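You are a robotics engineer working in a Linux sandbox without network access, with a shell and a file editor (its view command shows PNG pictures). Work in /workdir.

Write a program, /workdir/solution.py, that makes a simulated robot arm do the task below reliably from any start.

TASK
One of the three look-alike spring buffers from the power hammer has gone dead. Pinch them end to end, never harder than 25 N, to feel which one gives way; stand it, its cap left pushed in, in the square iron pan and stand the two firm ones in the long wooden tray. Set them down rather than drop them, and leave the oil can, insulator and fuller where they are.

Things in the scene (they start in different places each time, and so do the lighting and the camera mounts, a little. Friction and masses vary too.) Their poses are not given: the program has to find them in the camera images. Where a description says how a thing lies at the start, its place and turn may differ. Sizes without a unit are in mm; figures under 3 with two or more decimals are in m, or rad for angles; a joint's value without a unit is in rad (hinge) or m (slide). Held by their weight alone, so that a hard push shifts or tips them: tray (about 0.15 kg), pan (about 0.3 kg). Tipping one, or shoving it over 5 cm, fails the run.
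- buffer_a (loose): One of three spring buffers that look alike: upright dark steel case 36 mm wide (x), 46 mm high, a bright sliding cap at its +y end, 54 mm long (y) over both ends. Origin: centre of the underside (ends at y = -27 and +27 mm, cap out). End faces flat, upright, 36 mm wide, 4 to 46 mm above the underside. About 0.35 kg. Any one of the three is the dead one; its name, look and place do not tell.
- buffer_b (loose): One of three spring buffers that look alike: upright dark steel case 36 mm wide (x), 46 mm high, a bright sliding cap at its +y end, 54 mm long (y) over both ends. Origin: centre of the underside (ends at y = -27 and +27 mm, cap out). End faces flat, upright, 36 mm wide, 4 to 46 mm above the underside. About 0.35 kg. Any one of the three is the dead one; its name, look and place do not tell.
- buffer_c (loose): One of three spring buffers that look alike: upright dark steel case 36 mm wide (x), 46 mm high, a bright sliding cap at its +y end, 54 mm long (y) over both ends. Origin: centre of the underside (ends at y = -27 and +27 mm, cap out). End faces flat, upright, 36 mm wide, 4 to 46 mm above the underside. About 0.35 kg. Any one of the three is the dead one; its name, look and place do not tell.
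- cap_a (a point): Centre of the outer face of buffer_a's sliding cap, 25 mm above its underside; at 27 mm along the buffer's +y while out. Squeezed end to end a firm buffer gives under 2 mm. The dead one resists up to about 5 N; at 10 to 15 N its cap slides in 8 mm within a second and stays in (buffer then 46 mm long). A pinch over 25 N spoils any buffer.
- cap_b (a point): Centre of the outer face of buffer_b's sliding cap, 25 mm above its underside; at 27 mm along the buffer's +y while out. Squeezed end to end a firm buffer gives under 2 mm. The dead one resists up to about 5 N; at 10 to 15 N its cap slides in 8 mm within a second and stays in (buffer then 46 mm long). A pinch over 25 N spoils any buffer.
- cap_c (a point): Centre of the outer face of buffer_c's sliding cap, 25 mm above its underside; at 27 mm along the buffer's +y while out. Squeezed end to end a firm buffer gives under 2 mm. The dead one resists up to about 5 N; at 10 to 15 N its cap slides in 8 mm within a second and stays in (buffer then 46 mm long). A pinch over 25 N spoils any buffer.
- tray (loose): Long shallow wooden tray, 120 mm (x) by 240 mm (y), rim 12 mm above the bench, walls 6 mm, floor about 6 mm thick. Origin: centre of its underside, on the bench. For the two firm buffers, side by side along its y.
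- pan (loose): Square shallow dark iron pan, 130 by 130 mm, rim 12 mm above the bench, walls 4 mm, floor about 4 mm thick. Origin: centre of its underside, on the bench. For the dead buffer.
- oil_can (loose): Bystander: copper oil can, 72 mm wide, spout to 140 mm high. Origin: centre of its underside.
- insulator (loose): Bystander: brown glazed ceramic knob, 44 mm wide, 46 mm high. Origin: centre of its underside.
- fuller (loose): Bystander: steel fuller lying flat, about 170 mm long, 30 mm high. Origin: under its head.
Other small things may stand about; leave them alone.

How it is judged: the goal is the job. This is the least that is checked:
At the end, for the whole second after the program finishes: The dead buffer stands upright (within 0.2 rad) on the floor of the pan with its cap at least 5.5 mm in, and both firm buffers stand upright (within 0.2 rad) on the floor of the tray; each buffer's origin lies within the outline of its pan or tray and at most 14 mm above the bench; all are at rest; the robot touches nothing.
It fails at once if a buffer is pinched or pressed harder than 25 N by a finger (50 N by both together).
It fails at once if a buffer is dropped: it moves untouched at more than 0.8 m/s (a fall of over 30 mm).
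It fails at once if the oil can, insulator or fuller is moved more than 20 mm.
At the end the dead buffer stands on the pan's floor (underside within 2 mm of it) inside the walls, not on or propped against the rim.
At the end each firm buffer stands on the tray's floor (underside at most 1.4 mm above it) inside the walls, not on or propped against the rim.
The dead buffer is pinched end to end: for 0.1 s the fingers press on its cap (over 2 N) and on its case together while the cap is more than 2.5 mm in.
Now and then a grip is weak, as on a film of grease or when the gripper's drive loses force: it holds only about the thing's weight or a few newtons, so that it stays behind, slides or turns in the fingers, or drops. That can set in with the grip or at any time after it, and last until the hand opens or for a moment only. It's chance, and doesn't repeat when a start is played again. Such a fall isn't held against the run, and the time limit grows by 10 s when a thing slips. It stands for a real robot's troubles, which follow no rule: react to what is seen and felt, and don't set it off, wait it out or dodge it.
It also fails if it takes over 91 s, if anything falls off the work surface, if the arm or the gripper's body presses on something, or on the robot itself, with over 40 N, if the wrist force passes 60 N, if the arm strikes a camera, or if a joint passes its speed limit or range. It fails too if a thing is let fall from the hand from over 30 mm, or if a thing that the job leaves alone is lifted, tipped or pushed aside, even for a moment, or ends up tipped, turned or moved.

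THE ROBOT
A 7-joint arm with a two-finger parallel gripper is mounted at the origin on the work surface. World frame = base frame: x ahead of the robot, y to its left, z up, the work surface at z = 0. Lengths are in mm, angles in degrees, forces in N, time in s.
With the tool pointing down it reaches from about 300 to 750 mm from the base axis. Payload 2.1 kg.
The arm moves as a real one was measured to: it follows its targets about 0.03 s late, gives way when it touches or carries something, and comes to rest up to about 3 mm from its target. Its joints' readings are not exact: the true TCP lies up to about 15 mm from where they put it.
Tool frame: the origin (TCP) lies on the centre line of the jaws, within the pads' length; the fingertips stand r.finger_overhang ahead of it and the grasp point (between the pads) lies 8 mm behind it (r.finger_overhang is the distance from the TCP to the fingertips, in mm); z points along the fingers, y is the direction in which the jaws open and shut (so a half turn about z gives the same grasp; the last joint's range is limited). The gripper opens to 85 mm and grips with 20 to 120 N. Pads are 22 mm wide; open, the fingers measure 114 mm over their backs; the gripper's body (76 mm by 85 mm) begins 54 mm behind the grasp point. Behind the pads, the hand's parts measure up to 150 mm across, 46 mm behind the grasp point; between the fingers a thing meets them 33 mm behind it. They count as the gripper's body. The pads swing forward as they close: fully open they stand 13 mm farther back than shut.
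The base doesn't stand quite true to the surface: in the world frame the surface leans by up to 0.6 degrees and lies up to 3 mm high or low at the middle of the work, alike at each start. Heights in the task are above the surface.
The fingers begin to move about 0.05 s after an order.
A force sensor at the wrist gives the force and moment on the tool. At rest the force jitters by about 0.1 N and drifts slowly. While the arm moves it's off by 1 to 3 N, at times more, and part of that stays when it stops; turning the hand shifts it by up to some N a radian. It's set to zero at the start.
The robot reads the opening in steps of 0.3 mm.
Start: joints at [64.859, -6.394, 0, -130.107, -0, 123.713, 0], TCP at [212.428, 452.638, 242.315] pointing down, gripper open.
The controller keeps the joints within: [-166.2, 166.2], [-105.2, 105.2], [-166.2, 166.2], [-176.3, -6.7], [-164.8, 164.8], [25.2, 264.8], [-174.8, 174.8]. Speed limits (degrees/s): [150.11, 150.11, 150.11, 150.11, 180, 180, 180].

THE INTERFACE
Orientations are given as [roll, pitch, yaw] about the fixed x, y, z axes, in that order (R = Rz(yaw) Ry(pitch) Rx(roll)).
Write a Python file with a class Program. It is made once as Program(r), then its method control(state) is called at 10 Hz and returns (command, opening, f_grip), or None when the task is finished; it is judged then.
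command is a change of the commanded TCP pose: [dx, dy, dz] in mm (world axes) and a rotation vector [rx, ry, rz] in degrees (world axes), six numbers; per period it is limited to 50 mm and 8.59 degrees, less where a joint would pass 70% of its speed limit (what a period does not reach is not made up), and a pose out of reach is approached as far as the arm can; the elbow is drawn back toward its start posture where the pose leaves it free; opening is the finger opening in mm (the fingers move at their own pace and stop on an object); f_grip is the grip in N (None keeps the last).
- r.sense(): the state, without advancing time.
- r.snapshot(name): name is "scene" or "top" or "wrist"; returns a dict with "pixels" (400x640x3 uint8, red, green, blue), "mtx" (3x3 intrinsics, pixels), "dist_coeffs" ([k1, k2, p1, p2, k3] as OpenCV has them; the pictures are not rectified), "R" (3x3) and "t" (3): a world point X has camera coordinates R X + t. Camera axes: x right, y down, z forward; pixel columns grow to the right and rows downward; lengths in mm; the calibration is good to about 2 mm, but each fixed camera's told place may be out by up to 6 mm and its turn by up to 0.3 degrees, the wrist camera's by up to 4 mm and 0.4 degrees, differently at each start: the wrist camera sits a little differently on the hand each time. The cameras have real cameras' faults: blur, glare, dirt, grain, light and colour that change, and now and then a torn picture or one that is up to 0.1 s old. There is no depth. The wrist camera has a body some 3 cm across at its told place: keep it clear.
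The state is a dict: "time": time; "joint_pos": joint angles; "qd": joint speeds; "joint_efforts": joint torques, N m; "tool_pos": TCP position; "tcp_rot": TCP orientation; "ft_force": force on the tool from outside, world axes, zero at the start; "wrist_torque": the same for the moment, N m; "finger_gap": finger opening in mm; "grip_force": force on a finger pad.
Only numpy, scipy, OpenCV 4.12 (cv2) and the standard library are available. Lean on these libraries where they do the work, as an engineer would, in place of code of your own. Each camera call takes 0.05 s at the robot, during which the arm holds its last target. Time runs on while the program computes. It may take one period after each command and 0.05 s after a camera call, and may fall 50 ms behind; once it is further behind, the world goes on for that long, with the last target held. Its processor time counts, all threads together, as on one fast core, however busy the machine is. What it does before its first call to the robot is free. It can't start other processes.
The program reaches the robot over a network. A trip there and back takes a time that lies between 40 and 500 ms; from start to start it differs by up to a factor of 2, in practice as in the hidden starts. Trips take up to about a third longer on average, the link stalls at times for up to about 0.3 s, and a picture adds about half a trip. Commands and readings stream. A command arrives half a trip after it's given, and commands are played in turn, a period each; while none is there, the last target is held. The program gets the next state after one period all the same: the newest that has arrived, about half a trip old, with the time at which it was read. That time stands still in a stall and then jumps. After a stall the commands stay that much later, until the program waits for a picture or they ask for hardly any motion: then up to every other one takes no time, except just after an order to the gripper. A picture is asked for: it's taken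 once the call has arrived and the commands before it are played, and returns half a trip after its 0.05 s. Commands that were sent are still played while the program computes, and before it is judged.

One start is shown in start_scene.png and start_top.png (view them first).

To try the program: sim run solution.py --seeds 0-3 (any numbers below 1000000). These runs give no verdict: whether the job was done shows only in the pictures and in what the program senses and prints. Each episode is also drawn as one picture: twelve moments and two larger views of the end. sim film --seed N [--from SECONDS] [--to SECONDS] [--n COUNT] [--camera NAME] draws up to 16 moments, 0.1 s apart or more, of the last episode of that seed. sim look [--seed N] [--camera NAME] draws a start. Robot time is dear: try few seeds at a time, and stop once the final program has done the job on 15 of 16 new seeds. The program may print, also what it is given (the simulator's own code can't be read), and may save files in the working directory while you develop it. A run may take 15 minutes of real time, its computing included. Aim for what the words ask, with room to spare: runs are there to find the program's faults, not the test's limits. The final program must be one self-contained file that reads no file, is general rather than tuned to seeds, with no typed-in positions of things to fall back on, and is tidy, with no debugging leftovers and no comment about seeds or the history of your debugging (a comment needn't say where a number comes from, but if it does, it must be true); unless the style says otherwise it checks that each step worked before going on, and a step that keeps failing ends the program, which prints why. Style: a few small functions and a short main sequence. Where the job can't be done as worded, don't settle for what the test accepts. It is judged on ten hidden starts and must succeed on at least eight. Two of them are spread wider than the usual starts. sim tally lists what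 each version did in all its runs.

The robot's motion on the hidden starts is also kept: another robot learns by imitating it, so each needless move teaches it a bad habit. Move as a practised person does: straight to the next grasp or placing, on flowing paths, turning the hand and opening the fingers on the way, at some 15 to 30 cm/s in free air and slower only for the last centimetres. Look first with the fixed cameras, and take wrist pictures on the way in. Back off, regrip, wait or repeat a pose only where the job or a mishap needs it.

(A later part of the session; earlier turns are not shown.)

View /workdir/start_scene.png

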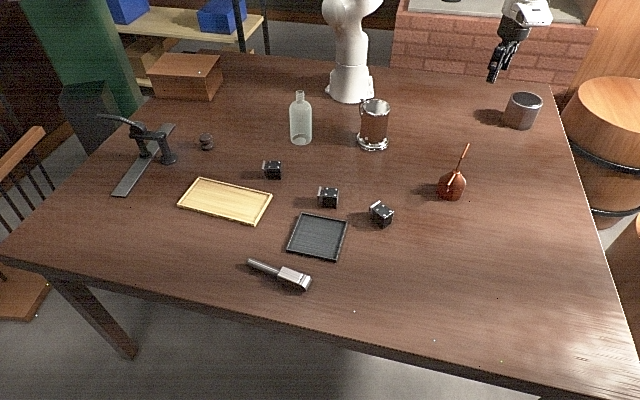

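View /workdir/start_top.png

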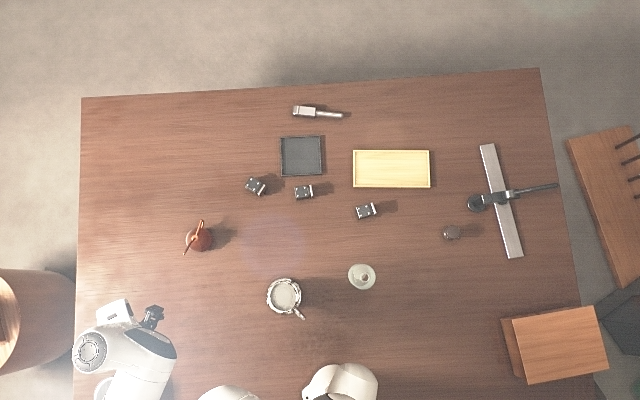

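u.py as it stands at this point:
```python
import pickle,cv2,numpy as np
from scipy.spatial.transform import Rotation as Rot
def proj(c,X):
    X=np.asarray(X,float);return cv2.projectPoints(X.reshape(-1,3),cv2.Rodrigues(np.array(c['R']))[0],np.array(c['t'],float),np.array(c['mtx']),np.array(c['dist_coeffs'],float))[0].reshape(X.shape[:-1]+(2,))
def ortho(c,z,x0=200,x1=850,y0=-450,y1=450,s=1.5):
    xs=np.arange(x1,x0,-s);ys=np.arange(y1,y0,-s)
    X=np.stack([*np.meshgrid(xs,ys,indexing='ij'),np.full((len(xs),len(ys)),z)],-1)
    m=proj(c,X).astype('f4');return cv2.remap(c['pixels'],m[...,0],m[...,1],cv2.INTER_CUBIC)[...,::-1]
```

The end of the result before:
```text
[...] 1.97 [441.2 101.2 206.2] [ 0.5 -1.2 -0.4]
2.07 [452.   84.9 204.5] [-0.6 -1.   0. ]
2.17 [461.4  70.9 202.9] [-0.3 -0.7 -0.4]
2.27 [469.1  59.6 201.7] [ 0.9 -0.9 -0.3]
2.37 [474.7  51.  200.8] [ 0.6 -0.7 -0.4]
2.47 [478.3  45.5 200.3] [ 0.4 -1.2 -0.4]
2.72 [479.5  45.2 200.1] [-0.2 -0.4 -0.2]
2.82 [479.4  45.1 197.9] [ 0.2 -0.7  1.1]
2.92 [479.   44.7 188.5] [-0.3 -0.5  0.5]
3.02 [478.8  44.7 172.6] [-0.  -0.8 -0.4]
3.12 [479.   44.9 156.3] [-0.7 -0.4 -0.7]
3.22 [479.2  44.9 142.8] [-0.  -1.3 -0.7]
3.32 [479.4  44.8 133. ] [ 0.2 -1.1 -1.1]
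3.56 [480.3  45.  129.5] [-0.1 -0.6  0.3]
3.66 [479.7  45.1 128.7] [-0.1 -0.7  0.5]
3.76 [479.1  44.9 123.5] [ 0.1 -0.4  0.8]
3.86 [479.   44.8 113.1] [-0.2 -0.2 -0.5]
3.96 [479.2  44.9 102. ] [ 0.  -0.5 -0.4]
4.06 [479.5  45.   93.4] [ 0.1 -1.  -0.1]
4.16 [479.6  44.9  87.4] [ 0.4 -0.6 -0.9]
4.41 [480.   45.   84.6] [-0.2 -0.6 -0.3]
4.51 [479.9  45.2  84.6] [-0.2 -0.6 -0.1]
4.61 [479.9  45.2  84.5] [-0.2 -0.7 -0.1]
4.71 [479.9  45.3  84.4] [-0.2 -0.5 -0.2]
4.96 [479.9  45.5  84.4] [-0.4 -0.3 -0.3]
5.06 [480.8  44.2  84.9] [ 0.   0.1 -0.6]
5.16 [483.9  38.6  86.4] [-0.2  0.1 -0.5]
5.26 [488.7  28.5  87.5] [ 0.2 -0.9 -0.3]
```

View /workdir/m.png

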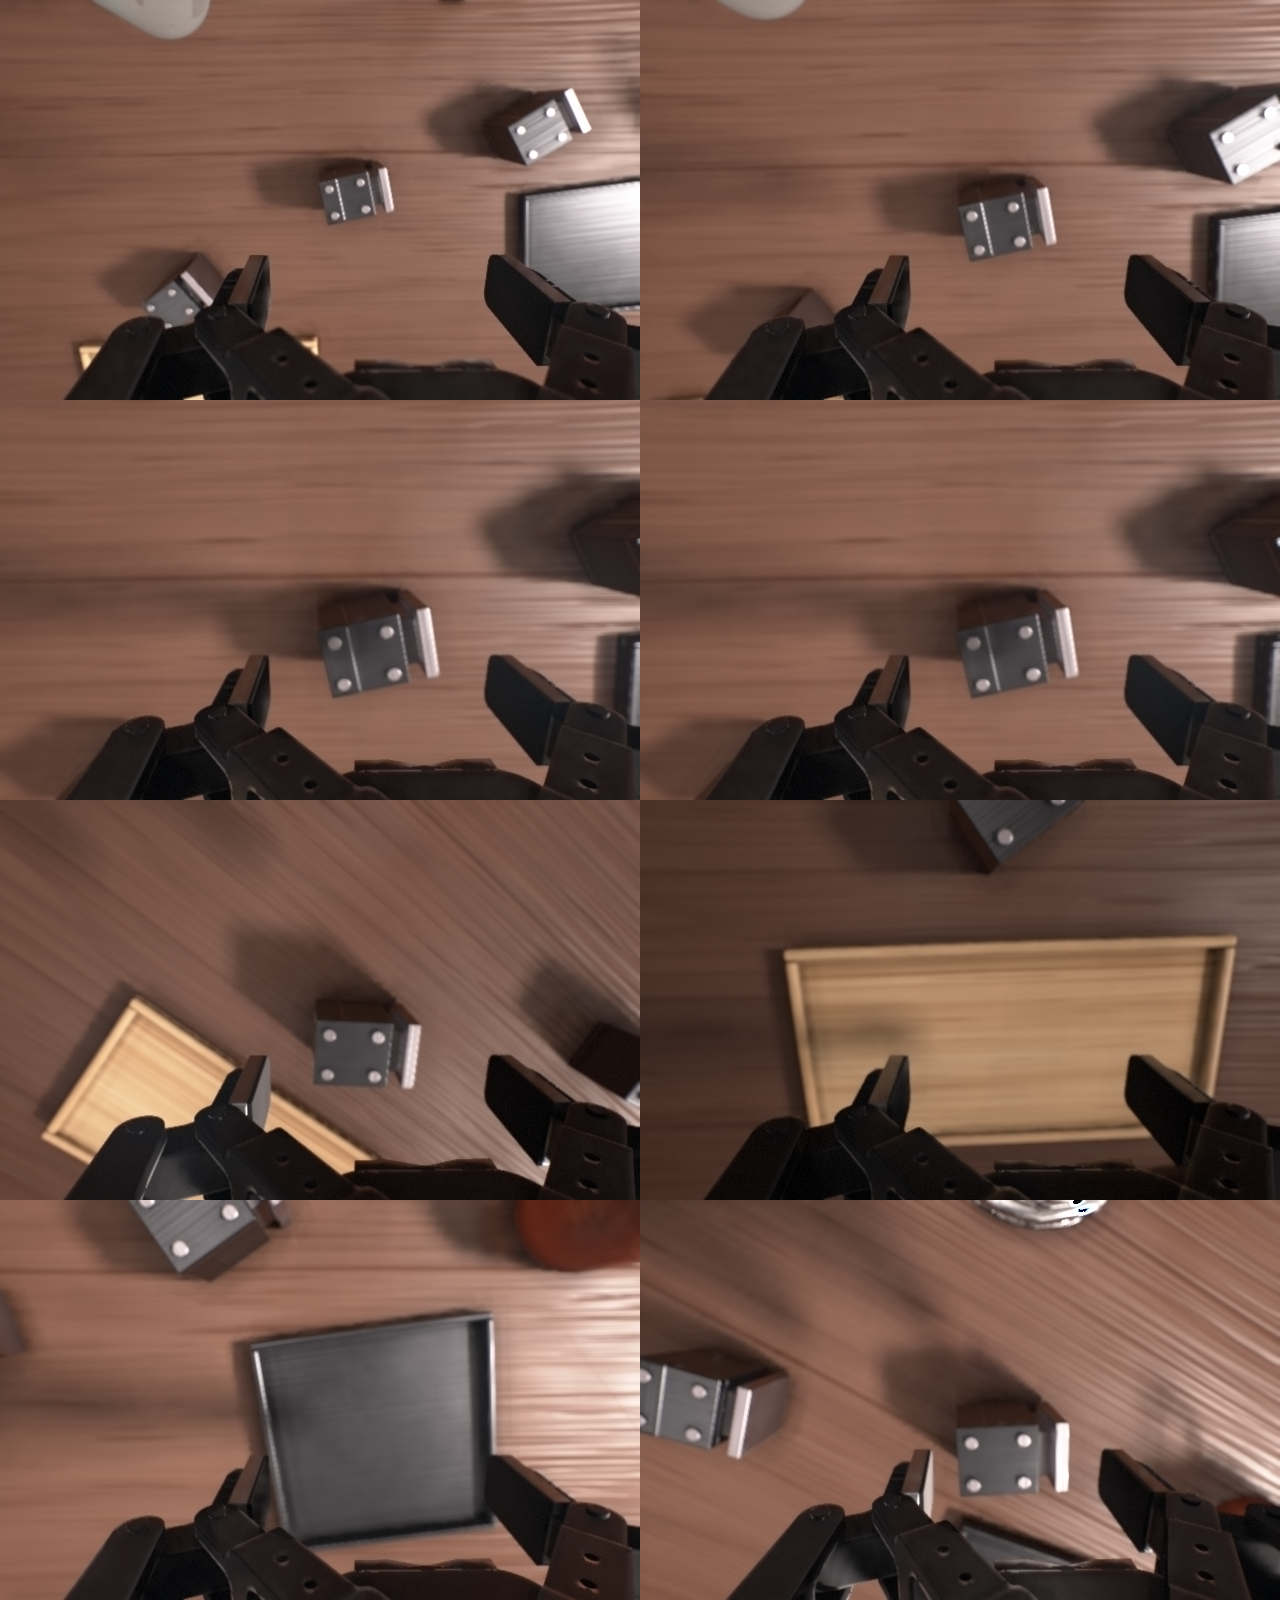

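```bash
cd /workdir; python3 -c "
from u import *
L,P=pickle.load(open('d/e1.pk','rb'))
C=[(480,45)]*4+[(570,-113),(425,193)]
I=[]
for p,c in zip(P[:5]+P[7:],C):
  i=ortho(p,46,c[0]-50,c[0]+50,c[1]-50,c[1]+50,.2).copy()
  for k in range(0,500,50): cv2.line(i,(k,0),(k,8),(0,255,0));cv2.line(i,(0,k),(8,k),(0,255,0))
  I.append(i)
D=[pickle.load(open(f'd/s{i}.pk','rb')) for i in range(16)]
d=D[4]
J=[ortho(d[n],46,c[0]-50,c[0]+50,c[1]-50,c[1]+50,.4) for n in ('top','scene') for c in C[3:]]
cv2.imwrite('m.png',np.vstack([np.hstack(I[i:i+3]) for i in range(0,6,3)]+[np.hstack(J)]))
cv2.imwrite('m2.png',np.vstack([np.hstack([d['scene']['pixels'][...,::-1] for d in D[i:i+3]]) for i in range(1,13,3)]))
"
```

View /workdir/m.png

View /workdir/m2.png

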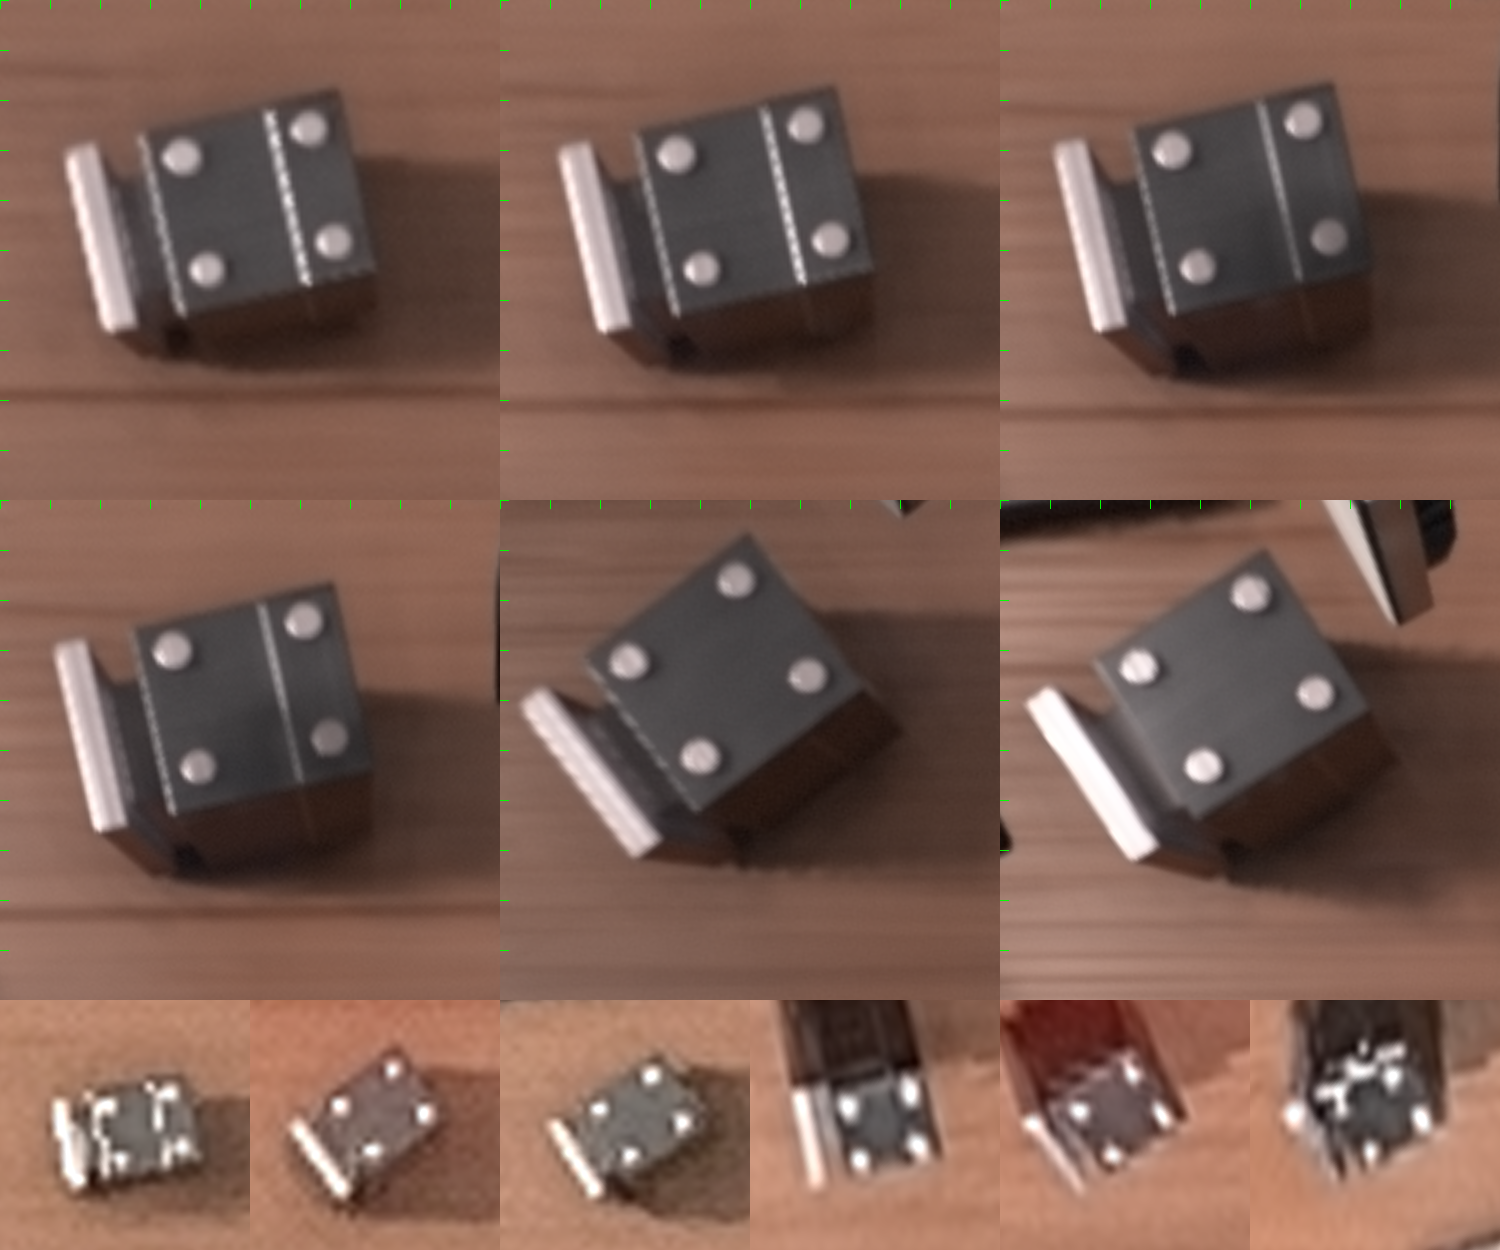

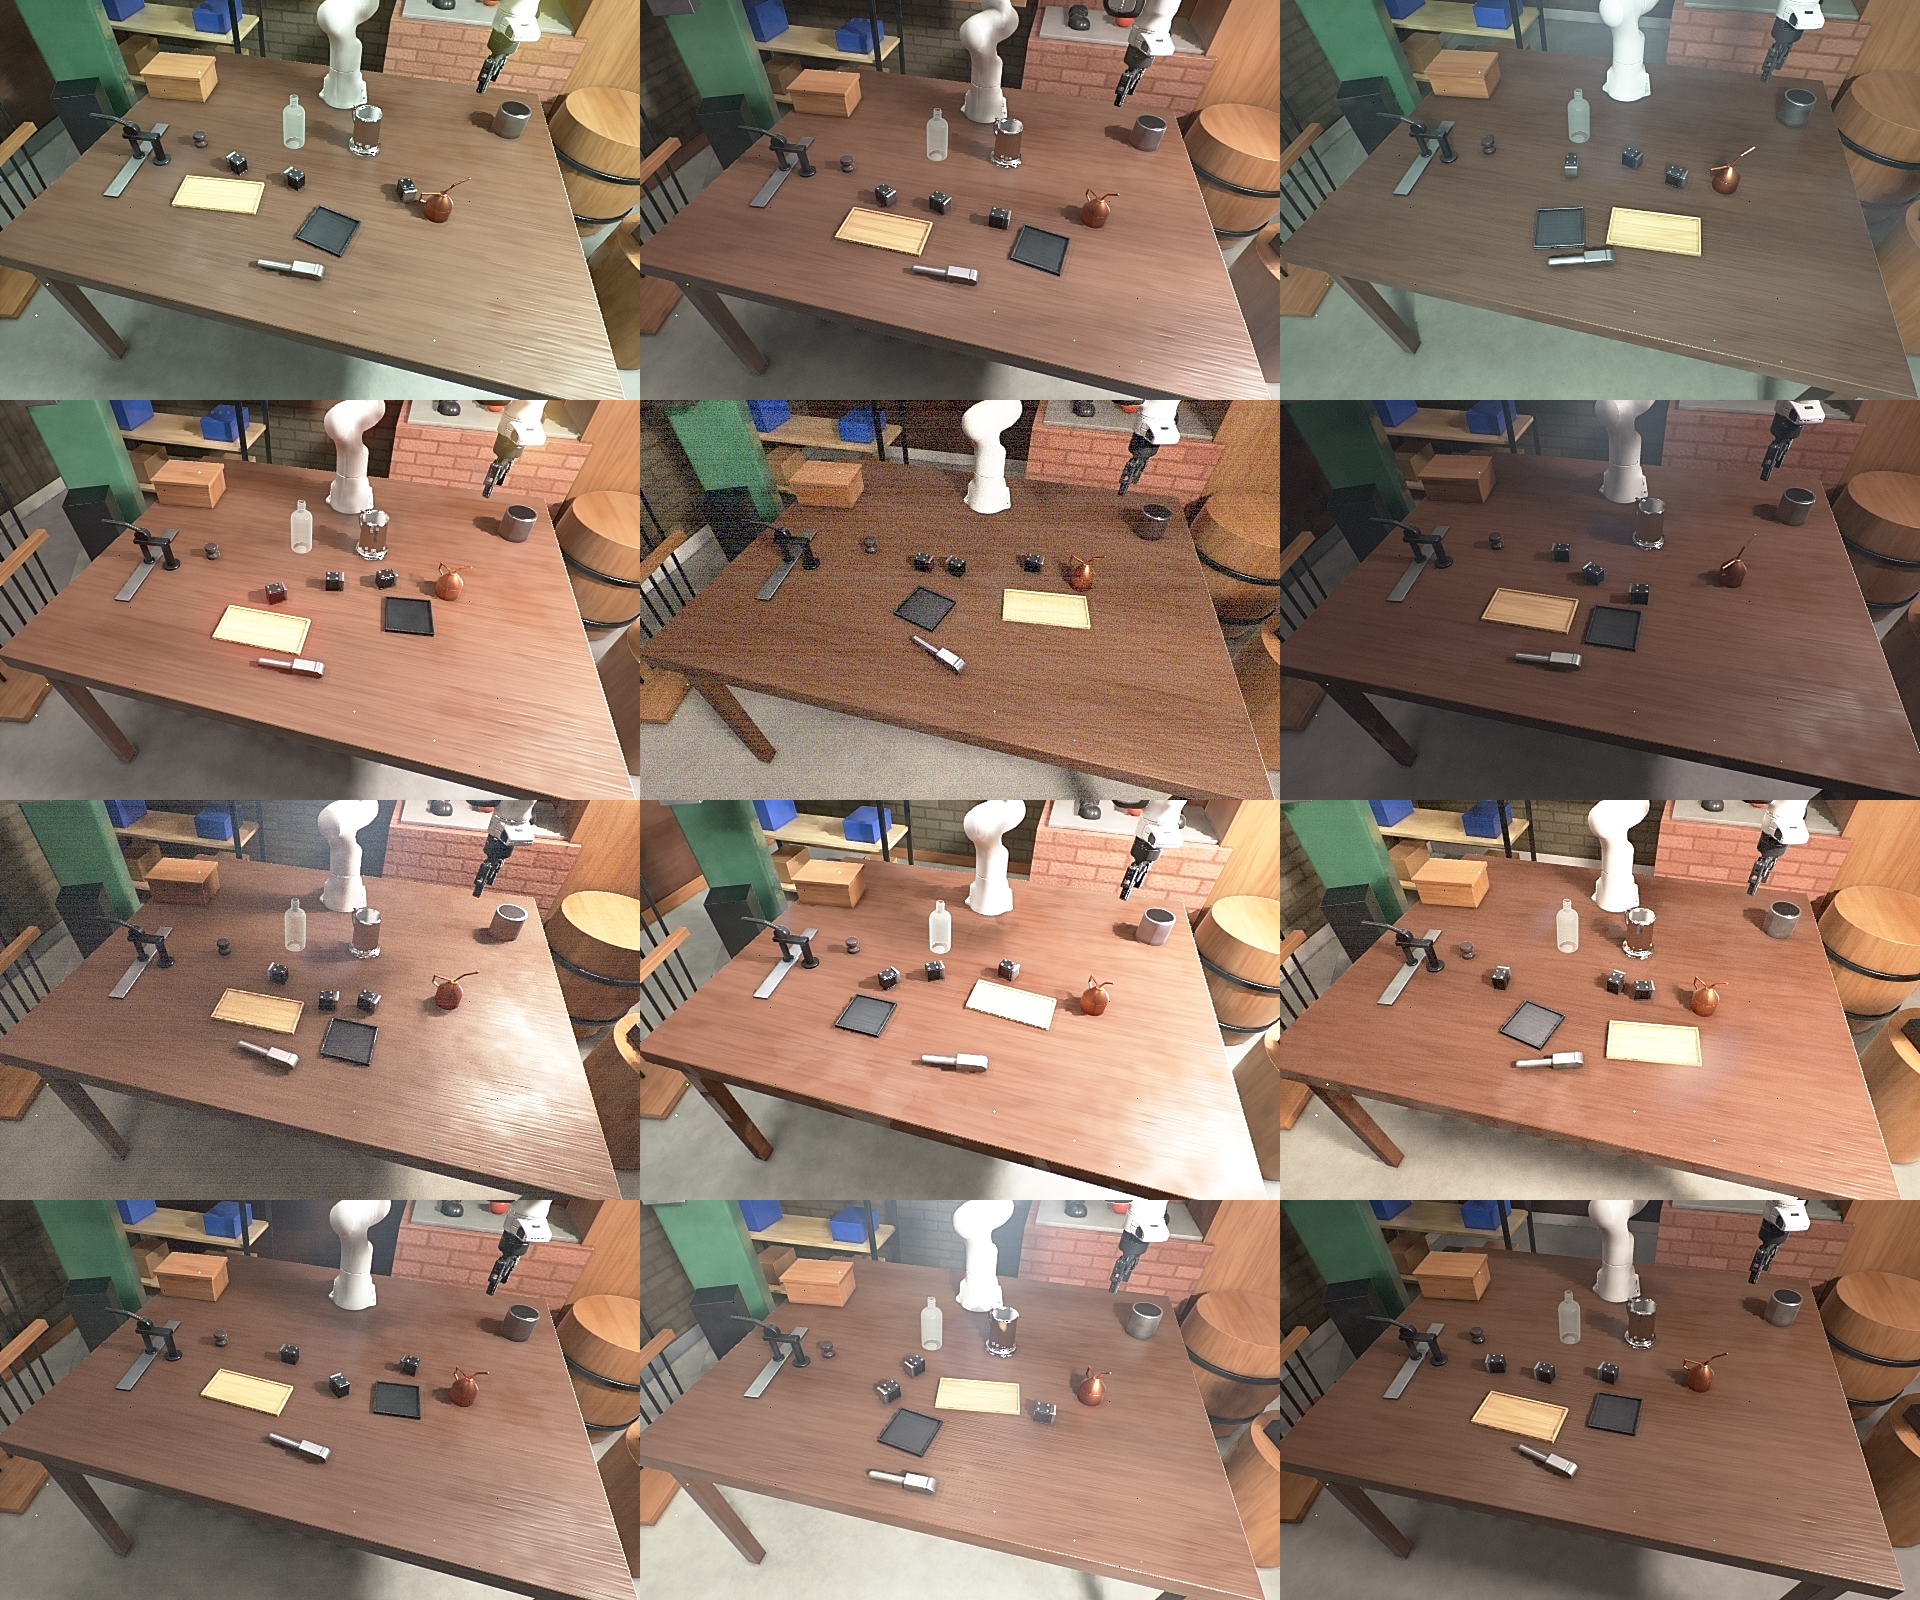

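```bash
cd /workdir; mkdir -p lk; for s in $(seq 100 147); do f=$(sim look --seed $s --camera top | cut -d' ' -f2); mv $f lk/t$s.png; done; python3 -c "
from u import *
I=[cv2.imread(f'lk/t{s}.png')[90:320,140:480] for s in range(100,148)]
cv2.imwrite('m.png',np.vstack([np.hstack(I[i:i+6]) for i in range(0,48,6)]))
D=[pickle.load(open(f'd/s{i}.pk','rb')) for i in range(16)]
I=[np.vstack([ortho(d['top'],z,330,630,220,520,1) for z in (20,)]+[cv2.resize(d['scene']['pixels'][120:230,400:510,::-1],(300,300),interpolation=cv2.INTER_CUBIC)]) for d in D[:12]]
cv2.imwrite('m2.png',np.vstack([np.hstack(I[i:i+6]) for i in range(0,12,6)]))
"
```

View /workdir/m.png

View /workdir/m2.png

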